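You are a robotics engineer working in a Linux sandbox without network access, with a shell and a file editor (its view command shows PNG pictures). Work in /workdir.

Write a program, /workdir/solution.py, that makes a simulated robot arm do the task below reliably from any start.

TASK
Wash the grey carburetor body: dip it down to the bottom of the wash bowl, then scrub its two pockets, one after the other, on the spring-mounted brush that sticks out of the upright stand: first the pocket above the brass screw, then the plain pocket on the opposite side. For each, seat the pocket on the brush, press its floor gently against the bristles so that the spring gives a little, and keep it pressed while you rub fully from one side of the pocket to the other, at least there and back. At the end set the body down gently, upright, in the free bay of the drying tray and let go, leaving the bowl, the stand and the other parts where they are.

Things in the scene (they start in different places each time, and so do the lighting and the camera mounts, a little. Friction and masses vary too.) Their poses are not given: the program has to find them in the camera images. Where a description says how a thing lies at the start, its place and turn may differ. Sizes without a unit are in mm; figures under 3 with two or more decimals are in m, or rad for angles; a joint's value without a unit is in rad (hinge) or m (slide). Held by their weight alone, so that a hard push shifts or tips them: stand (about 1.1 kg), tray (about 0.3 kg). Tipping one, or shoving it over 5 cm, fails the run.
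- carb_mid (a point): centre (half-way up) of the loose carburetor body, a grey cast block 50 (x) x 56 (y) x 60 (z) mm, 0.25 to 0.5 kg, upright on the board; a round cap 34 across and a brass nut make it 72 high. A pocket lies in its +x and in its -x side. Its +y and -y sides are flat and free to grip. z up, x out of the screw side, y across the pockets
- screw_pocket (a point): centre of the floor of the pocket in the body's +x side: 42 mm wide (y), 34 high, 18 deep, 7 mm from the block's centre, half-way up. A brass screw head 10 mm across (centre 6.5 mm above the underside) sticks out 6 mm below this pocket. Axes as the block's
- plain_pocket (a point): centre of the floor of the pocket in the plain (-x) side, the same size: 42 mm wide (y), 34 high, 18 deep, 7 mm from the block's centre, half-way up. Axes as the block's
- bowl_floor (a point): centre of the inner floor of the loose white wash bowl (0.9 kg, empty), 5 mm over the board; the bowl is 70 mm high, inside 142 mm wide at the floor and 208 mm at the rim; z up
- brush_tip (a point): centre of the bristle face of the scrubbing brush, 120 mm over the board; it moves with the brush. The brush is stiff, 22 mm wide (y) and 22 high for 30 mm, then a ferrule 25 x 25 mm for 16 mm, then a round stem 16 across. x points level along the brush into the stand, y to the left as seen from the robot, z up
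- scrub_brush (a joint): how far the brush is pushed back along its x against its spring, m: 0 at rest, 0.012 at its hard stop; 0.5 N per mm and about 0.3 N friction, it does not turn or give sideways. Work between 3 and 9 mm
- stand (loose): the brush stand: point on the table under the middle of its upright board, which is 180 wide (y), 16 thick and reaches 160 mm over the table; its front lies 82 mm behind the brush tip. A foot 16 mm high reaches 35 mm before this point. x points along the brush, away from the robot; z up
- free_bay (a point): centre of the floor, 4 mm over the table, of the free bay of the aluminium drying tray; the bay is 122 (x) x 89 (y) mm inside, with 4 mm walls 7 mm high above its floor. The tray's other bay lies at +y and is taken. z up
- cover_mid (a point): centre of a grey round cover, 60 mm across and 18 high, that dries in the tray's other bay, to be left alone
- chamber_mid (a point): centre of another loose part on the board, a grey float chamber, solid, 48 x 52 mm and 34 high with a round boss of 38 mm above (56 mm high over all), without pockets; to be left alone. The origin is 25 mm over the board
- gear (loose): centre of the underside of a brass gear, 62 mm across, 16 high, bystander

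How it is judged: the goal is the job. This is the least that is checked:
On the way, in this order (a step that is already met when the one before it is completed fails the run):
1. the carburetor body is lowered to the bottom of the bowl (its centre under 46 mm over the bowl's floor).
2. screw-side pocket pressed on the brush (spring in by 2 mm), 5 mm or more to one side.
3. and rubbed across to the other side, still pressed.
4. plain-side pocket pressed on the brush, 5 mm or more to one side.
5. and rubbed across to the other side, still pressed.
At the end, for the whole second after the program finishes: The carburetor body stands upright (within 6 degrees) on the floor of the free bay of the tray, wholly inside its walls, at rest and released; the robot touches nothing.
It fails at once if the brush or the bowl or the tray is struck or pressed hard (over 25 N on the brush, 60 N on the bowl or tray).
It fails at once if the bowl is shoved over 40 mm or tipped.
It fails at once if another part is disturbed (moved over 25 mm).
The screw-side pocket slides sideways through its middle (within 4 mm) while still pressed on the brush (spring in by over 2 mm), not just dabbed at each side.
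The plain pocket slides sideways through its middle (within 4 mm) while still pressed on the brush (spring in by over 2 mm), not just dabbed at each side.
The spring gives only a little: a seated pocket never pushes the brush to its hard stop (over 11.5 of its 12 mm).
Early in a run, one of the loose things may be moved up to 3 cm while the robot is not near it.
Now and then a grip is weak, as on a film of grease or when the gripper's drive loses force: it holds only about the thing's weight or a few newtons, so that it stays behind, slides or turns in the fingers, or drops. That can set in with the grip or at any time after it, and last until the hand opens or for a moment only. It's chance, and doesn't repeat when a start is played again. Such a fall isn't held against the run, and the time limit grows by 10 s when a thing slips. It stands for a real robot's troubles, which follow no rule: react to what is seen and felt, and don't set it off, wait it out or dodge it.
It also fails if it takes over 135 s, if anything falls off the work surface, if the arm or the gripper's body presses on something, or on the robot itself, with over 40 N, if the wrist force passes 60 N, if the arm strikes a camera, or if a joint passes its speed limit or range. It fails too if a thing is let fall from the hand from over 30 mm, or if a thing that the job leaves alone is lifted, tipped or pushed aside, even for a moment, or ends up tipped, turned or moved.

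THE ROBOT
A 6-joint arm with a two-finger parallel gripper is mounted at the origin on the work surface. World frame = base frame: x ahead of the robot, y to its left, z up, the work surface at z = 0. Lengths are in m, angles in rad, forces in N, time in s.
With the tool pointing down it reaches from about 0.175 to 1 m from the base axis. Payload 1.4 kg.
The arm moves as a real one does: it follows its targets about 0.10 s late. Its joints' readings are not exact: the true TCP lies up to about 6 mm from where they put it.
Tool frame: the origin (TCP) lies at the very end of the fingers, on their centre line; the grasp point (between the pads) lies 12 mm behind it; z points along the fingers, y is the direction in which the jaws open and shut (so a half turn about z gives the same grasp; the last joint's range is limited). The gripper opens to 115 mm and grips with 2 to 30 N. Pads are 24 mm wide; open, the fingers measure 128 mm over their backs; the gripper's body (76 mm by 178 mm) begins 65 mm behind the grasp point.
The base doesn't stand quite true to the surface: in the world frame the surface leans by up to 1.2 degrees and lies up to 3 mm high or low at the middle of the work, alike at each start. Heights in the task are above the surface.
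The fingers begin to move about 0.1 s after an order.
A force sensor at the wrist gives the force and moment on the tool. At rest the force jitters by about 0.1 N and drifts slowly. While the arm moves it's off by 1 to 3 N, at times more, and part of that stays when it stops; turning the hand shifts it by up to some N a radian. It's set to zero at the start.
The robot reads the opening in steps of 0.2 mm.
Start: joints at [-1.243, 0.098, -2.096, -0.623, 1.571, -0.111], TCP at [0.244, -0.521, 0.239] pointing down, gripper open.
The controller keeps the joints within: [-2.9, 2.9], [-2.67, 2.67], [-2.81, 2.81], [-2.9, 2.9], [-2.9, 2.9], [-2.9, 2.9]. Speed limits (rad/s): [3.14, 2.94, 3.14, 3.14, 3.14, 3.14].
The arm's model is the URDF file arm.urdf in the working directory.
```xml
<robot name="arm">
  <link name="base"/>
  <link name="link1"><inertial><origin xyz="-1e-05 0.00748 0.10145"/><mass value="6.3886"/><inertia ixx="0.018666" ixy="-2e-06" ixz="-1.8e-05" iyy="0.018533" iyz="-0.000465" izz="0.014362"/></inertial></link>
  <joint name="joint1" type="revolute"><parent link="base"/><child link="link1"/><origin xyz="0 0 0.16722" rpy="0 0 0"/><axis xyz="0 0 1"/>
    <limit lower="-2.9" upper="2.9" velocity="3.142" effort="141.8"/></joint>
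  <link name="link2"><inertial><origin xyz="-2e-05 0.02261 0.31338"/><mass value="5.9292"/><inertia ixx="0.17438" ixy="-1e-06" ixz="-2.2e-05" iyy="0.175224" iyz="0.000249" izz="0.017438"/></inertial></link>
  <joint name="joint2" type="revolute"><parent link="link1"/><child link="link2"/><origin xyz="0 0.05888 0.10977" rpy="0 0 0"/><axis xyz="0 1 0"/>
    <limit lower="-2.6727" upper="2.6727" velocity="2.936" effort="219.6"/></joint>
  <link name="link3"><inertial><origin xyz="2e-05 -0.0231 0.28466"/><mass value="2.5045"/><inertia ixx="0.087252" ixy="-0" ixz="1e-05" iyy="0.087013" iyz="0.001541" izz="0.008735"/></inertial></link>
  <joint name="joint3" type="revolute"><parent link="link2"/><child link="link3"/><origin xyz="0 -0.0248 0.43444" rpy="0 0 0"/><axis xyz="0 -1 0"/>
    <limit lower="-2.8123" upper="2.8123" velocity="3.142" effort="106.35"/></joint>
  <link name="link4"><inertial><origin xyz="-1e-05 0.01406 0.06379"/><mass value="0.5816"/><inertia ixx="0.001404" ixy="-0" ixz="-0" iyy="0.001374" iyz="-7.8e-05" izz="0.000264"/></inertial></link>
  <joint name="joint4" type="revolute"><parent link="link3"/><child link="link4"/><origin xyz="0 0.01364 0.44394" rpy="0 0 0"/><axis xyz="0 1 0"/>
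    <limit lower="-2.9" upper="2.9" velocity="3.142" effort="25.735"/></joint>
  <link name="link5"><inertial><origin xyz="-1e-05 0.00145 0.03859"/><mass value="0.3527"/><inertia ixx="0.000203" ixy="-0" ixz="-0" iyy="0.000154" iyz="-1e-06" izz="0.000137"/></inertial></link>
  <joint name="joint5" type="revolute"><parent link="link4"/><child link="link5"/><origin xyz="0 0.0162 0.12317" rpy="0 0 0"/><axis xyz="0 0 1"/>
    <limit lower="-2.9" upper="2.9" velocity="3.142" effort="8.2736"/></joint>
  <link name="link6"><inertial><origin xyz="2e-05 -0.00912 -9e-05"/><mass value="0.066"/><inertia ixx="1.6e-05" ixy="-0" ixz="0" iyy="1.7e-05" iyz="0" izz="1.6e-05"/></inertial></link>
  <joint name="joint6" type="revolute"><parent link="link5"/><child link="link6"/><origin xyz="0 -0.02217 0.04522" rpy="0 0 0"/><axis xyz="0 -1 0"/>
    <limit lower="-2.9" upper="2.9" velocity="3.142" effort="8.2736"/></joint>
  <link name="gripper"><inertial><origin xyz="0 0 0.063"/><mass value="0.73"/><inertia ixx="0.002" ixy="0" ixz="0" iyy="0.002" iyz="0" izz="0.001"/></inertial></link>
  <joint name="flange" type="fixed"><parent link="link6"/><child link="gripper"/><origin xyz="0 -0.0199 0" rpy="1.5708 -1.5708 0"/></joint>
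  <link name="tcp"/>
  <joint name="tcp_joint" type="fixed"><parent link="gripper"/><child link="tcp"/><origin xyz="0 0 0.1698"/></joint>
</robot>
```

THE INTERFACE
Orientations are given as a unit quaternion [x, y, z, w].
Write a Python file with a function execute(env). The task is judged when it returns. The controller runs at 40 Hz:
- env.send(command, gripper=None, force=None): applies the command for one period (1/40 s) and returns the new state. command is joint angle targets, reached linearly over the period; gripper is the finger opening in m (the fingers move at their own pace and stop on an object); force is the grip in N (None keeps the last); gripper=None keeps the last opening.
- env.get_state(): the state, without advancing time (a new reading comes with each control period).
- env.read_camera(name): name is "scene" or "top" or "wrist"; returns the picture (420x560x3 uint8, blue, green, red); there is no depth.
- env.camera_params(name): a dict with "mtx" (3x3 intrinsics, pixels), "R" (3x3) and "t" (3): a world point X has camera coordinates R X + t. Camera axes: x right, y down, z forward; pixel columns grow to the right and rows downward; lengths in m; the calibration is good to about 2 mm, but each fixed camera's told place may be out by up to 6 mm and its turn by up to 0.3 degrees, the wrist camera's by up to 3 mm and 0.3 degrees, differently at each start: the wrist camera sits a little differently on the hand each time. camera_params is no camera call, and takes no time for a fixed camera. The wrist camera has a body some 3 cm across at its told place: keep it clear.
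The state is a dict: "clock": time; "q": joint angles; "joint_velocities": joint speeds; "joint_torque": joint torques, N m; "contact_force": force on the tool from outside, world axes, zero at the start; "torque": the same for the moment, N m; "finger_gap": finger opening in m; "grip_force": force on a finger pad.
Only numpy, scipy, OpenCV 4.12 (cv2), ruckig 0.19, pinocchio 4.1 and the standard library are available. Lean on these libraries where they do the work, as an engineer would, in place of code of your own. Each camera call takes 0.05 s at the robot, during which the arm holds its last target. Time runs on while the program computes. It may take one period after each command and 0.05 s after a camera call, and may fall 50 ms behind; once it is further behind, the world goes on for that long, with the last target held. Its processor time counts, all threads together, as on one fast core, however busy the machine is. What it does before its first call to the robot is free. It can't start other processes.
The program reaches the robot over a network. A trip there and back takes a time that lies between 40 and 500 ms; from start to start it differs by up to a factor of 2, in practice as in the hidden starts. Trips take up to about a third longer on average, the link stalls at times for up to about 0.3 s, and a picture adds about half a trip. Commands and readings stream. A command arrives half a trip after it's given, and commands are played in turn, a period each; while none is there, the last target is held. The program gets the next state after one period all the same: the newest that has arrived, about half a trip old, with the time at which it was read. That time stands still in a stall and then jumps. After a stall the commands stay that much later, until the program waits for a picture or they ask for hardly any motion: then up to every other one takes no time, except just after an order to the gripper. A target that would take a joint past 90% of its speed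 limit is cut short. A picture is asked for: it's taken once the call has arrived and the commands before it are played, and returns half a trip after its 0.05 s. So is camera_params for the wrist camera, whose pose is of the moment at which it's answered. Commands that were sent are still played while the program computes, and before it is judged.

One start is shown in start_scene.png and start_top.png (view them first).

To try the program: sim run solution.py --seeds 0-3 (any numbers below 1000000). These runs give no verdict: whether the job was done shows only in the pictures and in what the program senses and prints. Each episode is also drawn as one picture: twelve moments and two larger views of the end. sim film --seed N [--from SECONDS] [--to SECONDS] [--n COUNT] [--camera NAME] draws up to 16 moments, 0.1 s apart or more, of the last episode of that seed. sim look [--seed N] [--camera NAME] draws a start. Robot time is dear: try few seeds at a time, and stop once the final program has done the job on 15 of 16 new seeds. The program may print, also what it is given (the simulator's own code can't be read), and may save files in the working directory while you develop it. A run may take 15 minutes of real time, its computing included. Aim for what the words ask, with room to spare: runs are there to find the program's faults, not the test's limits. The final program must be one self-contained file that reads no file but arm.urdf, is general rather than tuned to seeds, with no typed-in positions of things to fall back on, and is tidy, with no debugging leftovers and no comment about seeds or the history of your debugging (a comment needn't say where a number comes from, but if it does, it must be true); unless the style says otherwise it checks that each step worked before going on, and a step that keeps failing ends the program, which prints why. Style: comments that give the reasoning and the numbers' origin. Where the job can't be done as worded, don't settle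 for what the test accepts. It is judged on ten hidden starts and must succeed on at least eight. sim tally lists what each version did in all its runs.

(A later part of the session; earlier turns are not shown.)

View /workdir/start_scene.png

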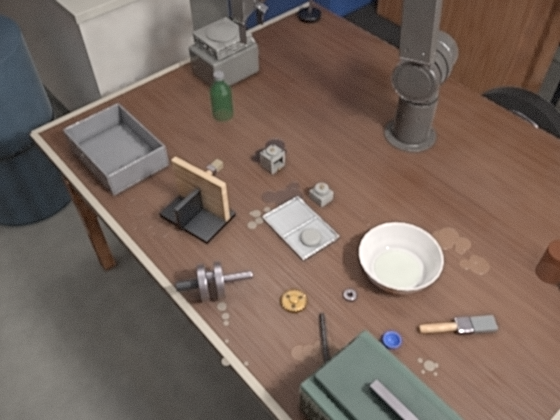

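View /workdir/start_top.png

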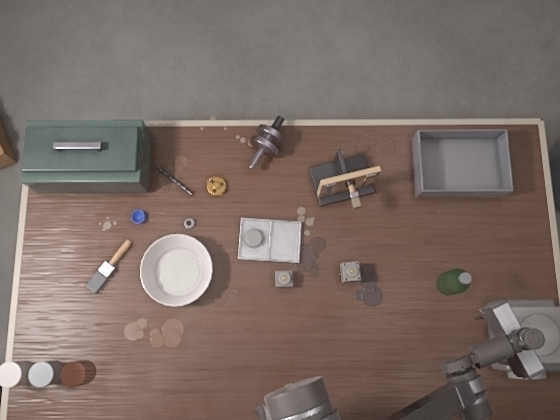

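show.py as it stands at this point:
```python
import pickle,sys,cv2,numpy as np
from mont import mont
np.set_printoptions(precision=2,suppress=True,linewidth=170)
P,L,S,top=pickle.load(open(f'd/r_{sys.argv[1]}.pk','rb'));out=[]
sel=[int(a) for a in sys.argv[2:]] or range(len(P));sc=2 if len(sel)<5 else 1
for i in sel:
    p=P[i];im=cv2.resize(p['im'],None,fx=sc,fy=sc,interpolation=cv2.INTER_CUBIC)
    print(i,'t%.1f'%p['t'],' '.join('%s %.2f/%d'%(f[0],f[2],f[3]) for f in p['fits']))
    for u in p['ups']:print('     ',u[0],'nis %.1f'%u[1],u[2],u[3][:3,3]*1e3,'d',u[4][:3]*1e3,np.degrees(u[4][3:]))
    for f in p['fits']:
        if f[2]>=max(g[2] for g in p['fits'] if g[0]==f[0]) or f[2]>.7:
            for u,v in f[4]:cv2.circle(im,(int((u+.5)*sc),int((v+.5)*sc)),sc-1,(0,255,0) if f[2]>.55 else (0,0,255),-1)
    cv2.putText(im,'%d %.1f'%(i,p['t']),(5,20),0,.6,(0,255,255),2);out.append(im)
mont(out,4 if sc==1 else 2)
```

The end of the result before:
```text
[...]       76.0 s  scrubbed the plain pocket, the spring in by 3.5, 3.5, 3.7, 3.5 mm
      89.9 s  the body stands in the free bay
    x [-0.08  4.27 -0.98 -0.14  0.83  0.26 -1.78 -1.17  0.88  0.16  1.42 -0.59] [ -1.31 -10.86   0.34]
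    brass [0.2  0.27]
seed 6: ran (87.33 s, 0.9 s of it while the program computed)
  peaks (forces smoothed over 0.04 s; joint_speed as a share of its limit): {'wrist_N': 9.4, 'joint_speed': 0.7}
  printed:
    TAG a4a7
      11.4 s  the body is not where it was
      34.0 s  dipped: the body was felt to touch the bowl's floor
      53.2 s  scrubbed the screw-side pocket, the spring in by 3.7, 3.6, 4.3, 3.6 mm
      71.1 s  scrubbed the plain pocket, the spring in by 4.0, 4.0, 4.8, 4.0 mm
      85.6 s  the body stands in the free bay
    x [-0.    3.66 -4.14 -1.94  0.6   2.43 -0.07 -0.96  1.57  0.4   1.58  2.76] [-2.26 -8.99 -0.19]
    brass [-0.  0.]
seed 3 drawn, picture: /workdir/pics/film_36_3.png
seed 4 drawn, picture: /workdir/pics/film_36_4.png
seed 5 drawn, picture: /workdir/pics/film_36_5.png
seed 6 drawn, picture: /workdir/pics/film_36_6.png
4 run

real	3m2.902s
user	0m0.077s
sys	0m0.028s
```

```bash
cd /workdir; for t in 2fdd a4a7 c9a5 d77f; do echo == $t; python3 show.py $t | cut -c1-210 | grep -v "held nis [0-7]\." ; done
```

View /workdir/m.png

```text
== 2fdd
0 t3.7 body 0.98/110 body 0.43/157 chamber 0.54/82 chamber 0.49/91
      body nis 2.5 True [ 504.48 -122.17    0.09] d [-1.89 -0.09  0.09] [ 0.01 -0.   -0.  ]
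1 t5.7 body 0.53/157 body 0.51/108 chamber 0.95/91 chamber 0.67/82
      chamber nis 1.0 True [410.05  50.39   0.08] d [-0.54  0.03  0.08] [0.   0.   0.02]
2 t8.2 stand 0.82/128
      stand nis 3.0 True [ 646.39 -263.01   -0.17] d [-1.59  0.93 -0.17] [ 0.   -0.02  0.06]
3 t10.2 stand 0.83/111
      stand nis 1.7 True [ 647.16 -262.77   -0.12] d [0.77 0.24 0.05] [0.01 0.   0.02]
4 t11.9 body 0.15/157
5 t14.4 body 0.98/108 body 0.53/93 body 0.56/68 body 0.15/157 body 0.23/118 body 0.19/118
      body nis 2.1 True [ 483.53 -120.3     0.23] d [0.65 0.04 0.23] [ 0.  0. -0.]
6 t16.1 stand 0.84/99
      stand nis 2.1 True [ 647.15 -262.21   -0.17] d [-0.02  0.31  0.05] [0.01 0.   0.03]
7 t17.8 body 0.89/157
      body nis 1.9 True [ 483.78 -120.65    0.23] d [ 0.37 -0.42  0.02] [-0.    0.02  0.04]
8 t21.3 body 0.85/157
9 t25.3 bowl 1.00/51 body 0.84/153
      bowl nis 0.1 True [395.65 324.62  -0.02] d [ 0.06  0.   -0.02] [-0. -0.  0.]
10 t28.0 body 0.90/156
11 t33.6 body 0.89/150
12 t38.0 stand 0.81/141 body 0.81/150
      stand nis 1.0 True [ 647.34 -262.62   -0.19] d [-0.47 -0.13 -0.03] [ 0.   -0.   -0.03]
13 t40.7 body 0.81/150
14 t51.6 body 0.79/150
15 t56.0 stand 0.91/141 body 0.85/150
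      stand nis 8.6 True [ 650.21 -261.5    -0.27] d [ 2.96  1.1  -0.07] [ 0.01 -0.02  0.05]
16 t57.9 body 0.89/145
17 t68.8 body 0.84/139
18 t72.5 tray 0.94/85 body 0.85/151
      tray nis 1.3 True [684.13 -51.26   0.25] d [ 0.14 -0.06  0.25] [ 0.01 -0.   -0.02]
19 t75.6 body 0.82/150
20 t82.3 body 0.81/108
== a4a7
0 t4.8 body 0.99/108 body 0.52/157 chamber 0.49/91 chamber 0.53/90
      body nis 4.2 True [544.94  96.11   0.13] d [-2.89 -0.21  0.13] [ 0.   -0.    0.03]
1 t7.1 body 0.62/157 body 0.60/134 chamber 0.95/91 chamber 0.62/90
      chamber nis 0.9 True [ 479.5  -122.25    0.06] d [-0.53 -0.37  0.06] [ 0.   -0.01 -0.03]
2 t9.4 chamber 0.83/90
      chamber nis 3.1 True [ 479.77 -122.67    0.03] d [ 0.28 -0.42 -0.03] [-0.    0.    0.18]
3 t11.4 body 0.29/157
4 t14.1 body 1.00/108 body 0.56/105 body 0.58/67 body 0.39/157 body 0.47/92 body 0.40/121
      body nis 0.0 True [525.94  86.18   0.01] d [-0.03 -0.24  0.01] [ 0.   -0.   -0.02]
5 t16.1 chamber 0.80/90
      chamber nis 1.5 True [ 479.89 -122.59    0.03] d [ 0.13  0.06 -0.  ] [0.   0.   0.21]
6 t18.0 body 0.86/157
      body nis 3.7 True [526.73  85.95  -0.09] d [ 0.74 -0.18 -0.1 ] [ 0.02  0.02 -0.06]
7 t22.0 body 0.87/157
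8 t25.7 bowl 1.00/48 body 0.85/150
      bowl nis 1.3 True [376.3  312.     0.17] d [-0.61  0.19  0.17] [ 0.   -0.   -0.01]
9 t28.7 body 0.87/151
10 t34.0 body 0.85/151
11 t38.3 stand 0.71/141 body 0.89/151
      stand nis 1.0 True [ 629.69 -172.56    0.17] d [-0.81  0.36  0.17] [-0.   -0.    0.01]
12 t41.2 body 0.94/150
13 t52.4 body 0.94/150
14 t57.0 stand 0.92/141 body 0.75/150
      stand nis 1.0 True [ 630.15 -172.56    0.11] d [ 0.51  0.06 -0.06] [-0.   -0.01 -0.14]
15 t59.1 body 0.77/145
16 t70.4 body 0.80/138
17 t74.2 tray 0.94/85 body 0.81/150
      tray nis 6.4 True [694.79  13.24   0.55] d [0.12 0.02 0.55] [ 0.02  0.   -0.02]
18 t77.6 body 0.74/151
19 t85.6 body 0.97/108
== c9a5
0 t3.5 body 0.99/134 body 0.51/157 chamber 0.53/90 chamber 0.45/91 body 0.40/174 body 0.40/174 chamber 0.62/89 chamber 0.42/92
      body nis 2.8 True [ 490.86 -188.89    0.07] d [-1.79 -0.33  0.07] [ 0.02 -0.01 -0.07]
      chamber nis 1.3 True [444.34  28.36  -0.08] d [-1.15 -1.09 -0.08] [-0.    0.   -0.24]
1 t5.6 stand 0.88/125
      stand nis 1.1 True [ 667.26 -149.53   -0.1 ] d [-1.14 -0.41 -0.1 ] [ 0.01 -0.02 -0.01]
2 t7.3 chamber 0.76/91
      chamber nis 4.1 True [442.55  28.46  -0.17] d [-1.25 -0.11 -0.1 ] [ 0.01  0.01 -0.2 ]
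3 t9.0 body 0.91/134
      body nis 9.8 True [ 492.14 -188.12    0.19] d [ 2.22  1.08 -0.04] [-0.02  0.01  0.12]
4 t12.4 body 0.89/120
5 t14.1 body 0.88/120
6 t20.7 body 1.00/134 body 0.53/133 body 0.57/104 body 0.43/174 body 0.47/160 body 0.38/156
      body nis 2.1 True [ 500.11 -275.32    0.23] d [-0.45 -0.48  0.23] [ 0.   -0.    0.01]
7 t22.8 stand 0.90/102
      stand nis 5.8 True [ 667.65 -148.39   -0.24] d [ 0.24 -0.14 -0.02] [-0.   -0.01 -0.19]
8 t24.5 body 0.94/157
      body nis 2.7 True [ 499.8  -274.35    0.26] d [-0.34  1.19  0.03] [ 0.03 -0.    0.01]
9 t27.9 body 0.82/157
10 t31.9 bowl 1.00/46 body 0.85/150
      bowl nis 6.8 True [499.2  322.86   0.36] d [-0.99  0.13  0.36] [ 0.  0. -0.]
11 t34.6 body 0.84/151
12 t40.6 body 0.82/151
13 t44.5 stand 0.87/141 body 0.81/151
      stand nis 2.4 True [ 667.14 -146.19   -0.57] d [ 0.87  0.09 -0.06] [-0.   -0.03  0.07]
14 t46.4 body 0.81/151
15 t57.2 body 0.87/139
16 t61.6 stand 0.86/141 body 0.87/151
      stand nis 6.9 True [ 668.16 -145.49   -0.65] d [ 1.02  0.7  -0.08] [ 0.01 -0.04 -0.11]
17 t64.3 body 0.77/157
18 t75.2 body 0.79/154
19 t78.9 tray 0.94/80 body 0.85/155
      tray nis 1.1 True [580.59  53.89   0.19] d [0.09 0.09 0.19] [0.01 0.   0.01]
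20 t81.9 body 0.74/154
21 t89.9 body 0.83/108
== d77f
0 t4.3 body 1.00/135 body 0.48/157 chamber 0.65/91 chamber 0.49/99 body 0.46/174 body 0.35/174 chamber 0.86/96 chamber 0.53/93
      body nis 0.5 True [566.35  -2.28   0.03] d [-0.44 -0.31  0.03] [ 0.01  0.   -0.01]
      chamber nis 0.7 True [ 480.84 -145.3    -0.01] d [-0.69 -0.05 -0.01] [-0.   -0.01 -0.02]
1 t6.4 chamber 0.88/82
      chamber nis 0.8 True [ 481.48 -145.71    0.01] d [ 0.64 -0.41  0.02] [-0.    0.   -0.01]
2 t8.1 body 0.29/157
3 t10.7 body 0.99/157 body 0.63/121 body 0.68/121 body 0.23/174 body 0.29/134 body 0.31/157
      body nis 0.6 True [557.82  13.59   0.12] d [-0.41  0.02  0.12] [-0.01  0.    0.02]
4 t12.4 chamber 0.84/82
      chamber nis 1.4 True [ 481.52 -145.38    0.02] d [0.08 0.27 0.04] [ 0.  0. -0.]
5 t14.1 body 0.77/157
      body nis 3.3 True [558.81  13.26   0.15] d [ 1.05 -0.36  0.06] [-0.   -0.01 -0.06]
6 t17.5 body 0.76/157
7 t21.1 bowl 1.00/46 body 0.76/157
      bowl nis 0.0 True [456.2  430.77   0.01] d [-0.06  0.01  0.01] [-0. -0. -0.]
8 t23.8 body 0.76/157
9 t26.8 body 0.78/151
10 t31.4 stand 0.93/135 body 0.76/150
      stand nis 0.7 True [ 608.54 -301.36    0.02] d [ 0.72 -0.1   0.02] [-0.    0.02 -0.02]
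11 t33.4 body 0.71/152
12 t44.2 body 0.72/145
13 t48.6 stand 0.84/141 body 0.81/156
      stand nis 7.6 True [ 610.18 -300.32   -0.04] d [ 1.61  1.04 -0.06] [ 0.02 -0.03  0.03]
14 t51.2 body 0.89/151
15 t62.0 body 0.89/151
16 t66.2 tray 0.94/85 body 0.83/153
      tray nis 2.3 True [715.19 -71.57   0.31] d [ 0.62 -0.01  0.31] [0.01 0.   0.04]
17 t69.2 body 0.78/153
18 t76.9 body 0.95/108
```

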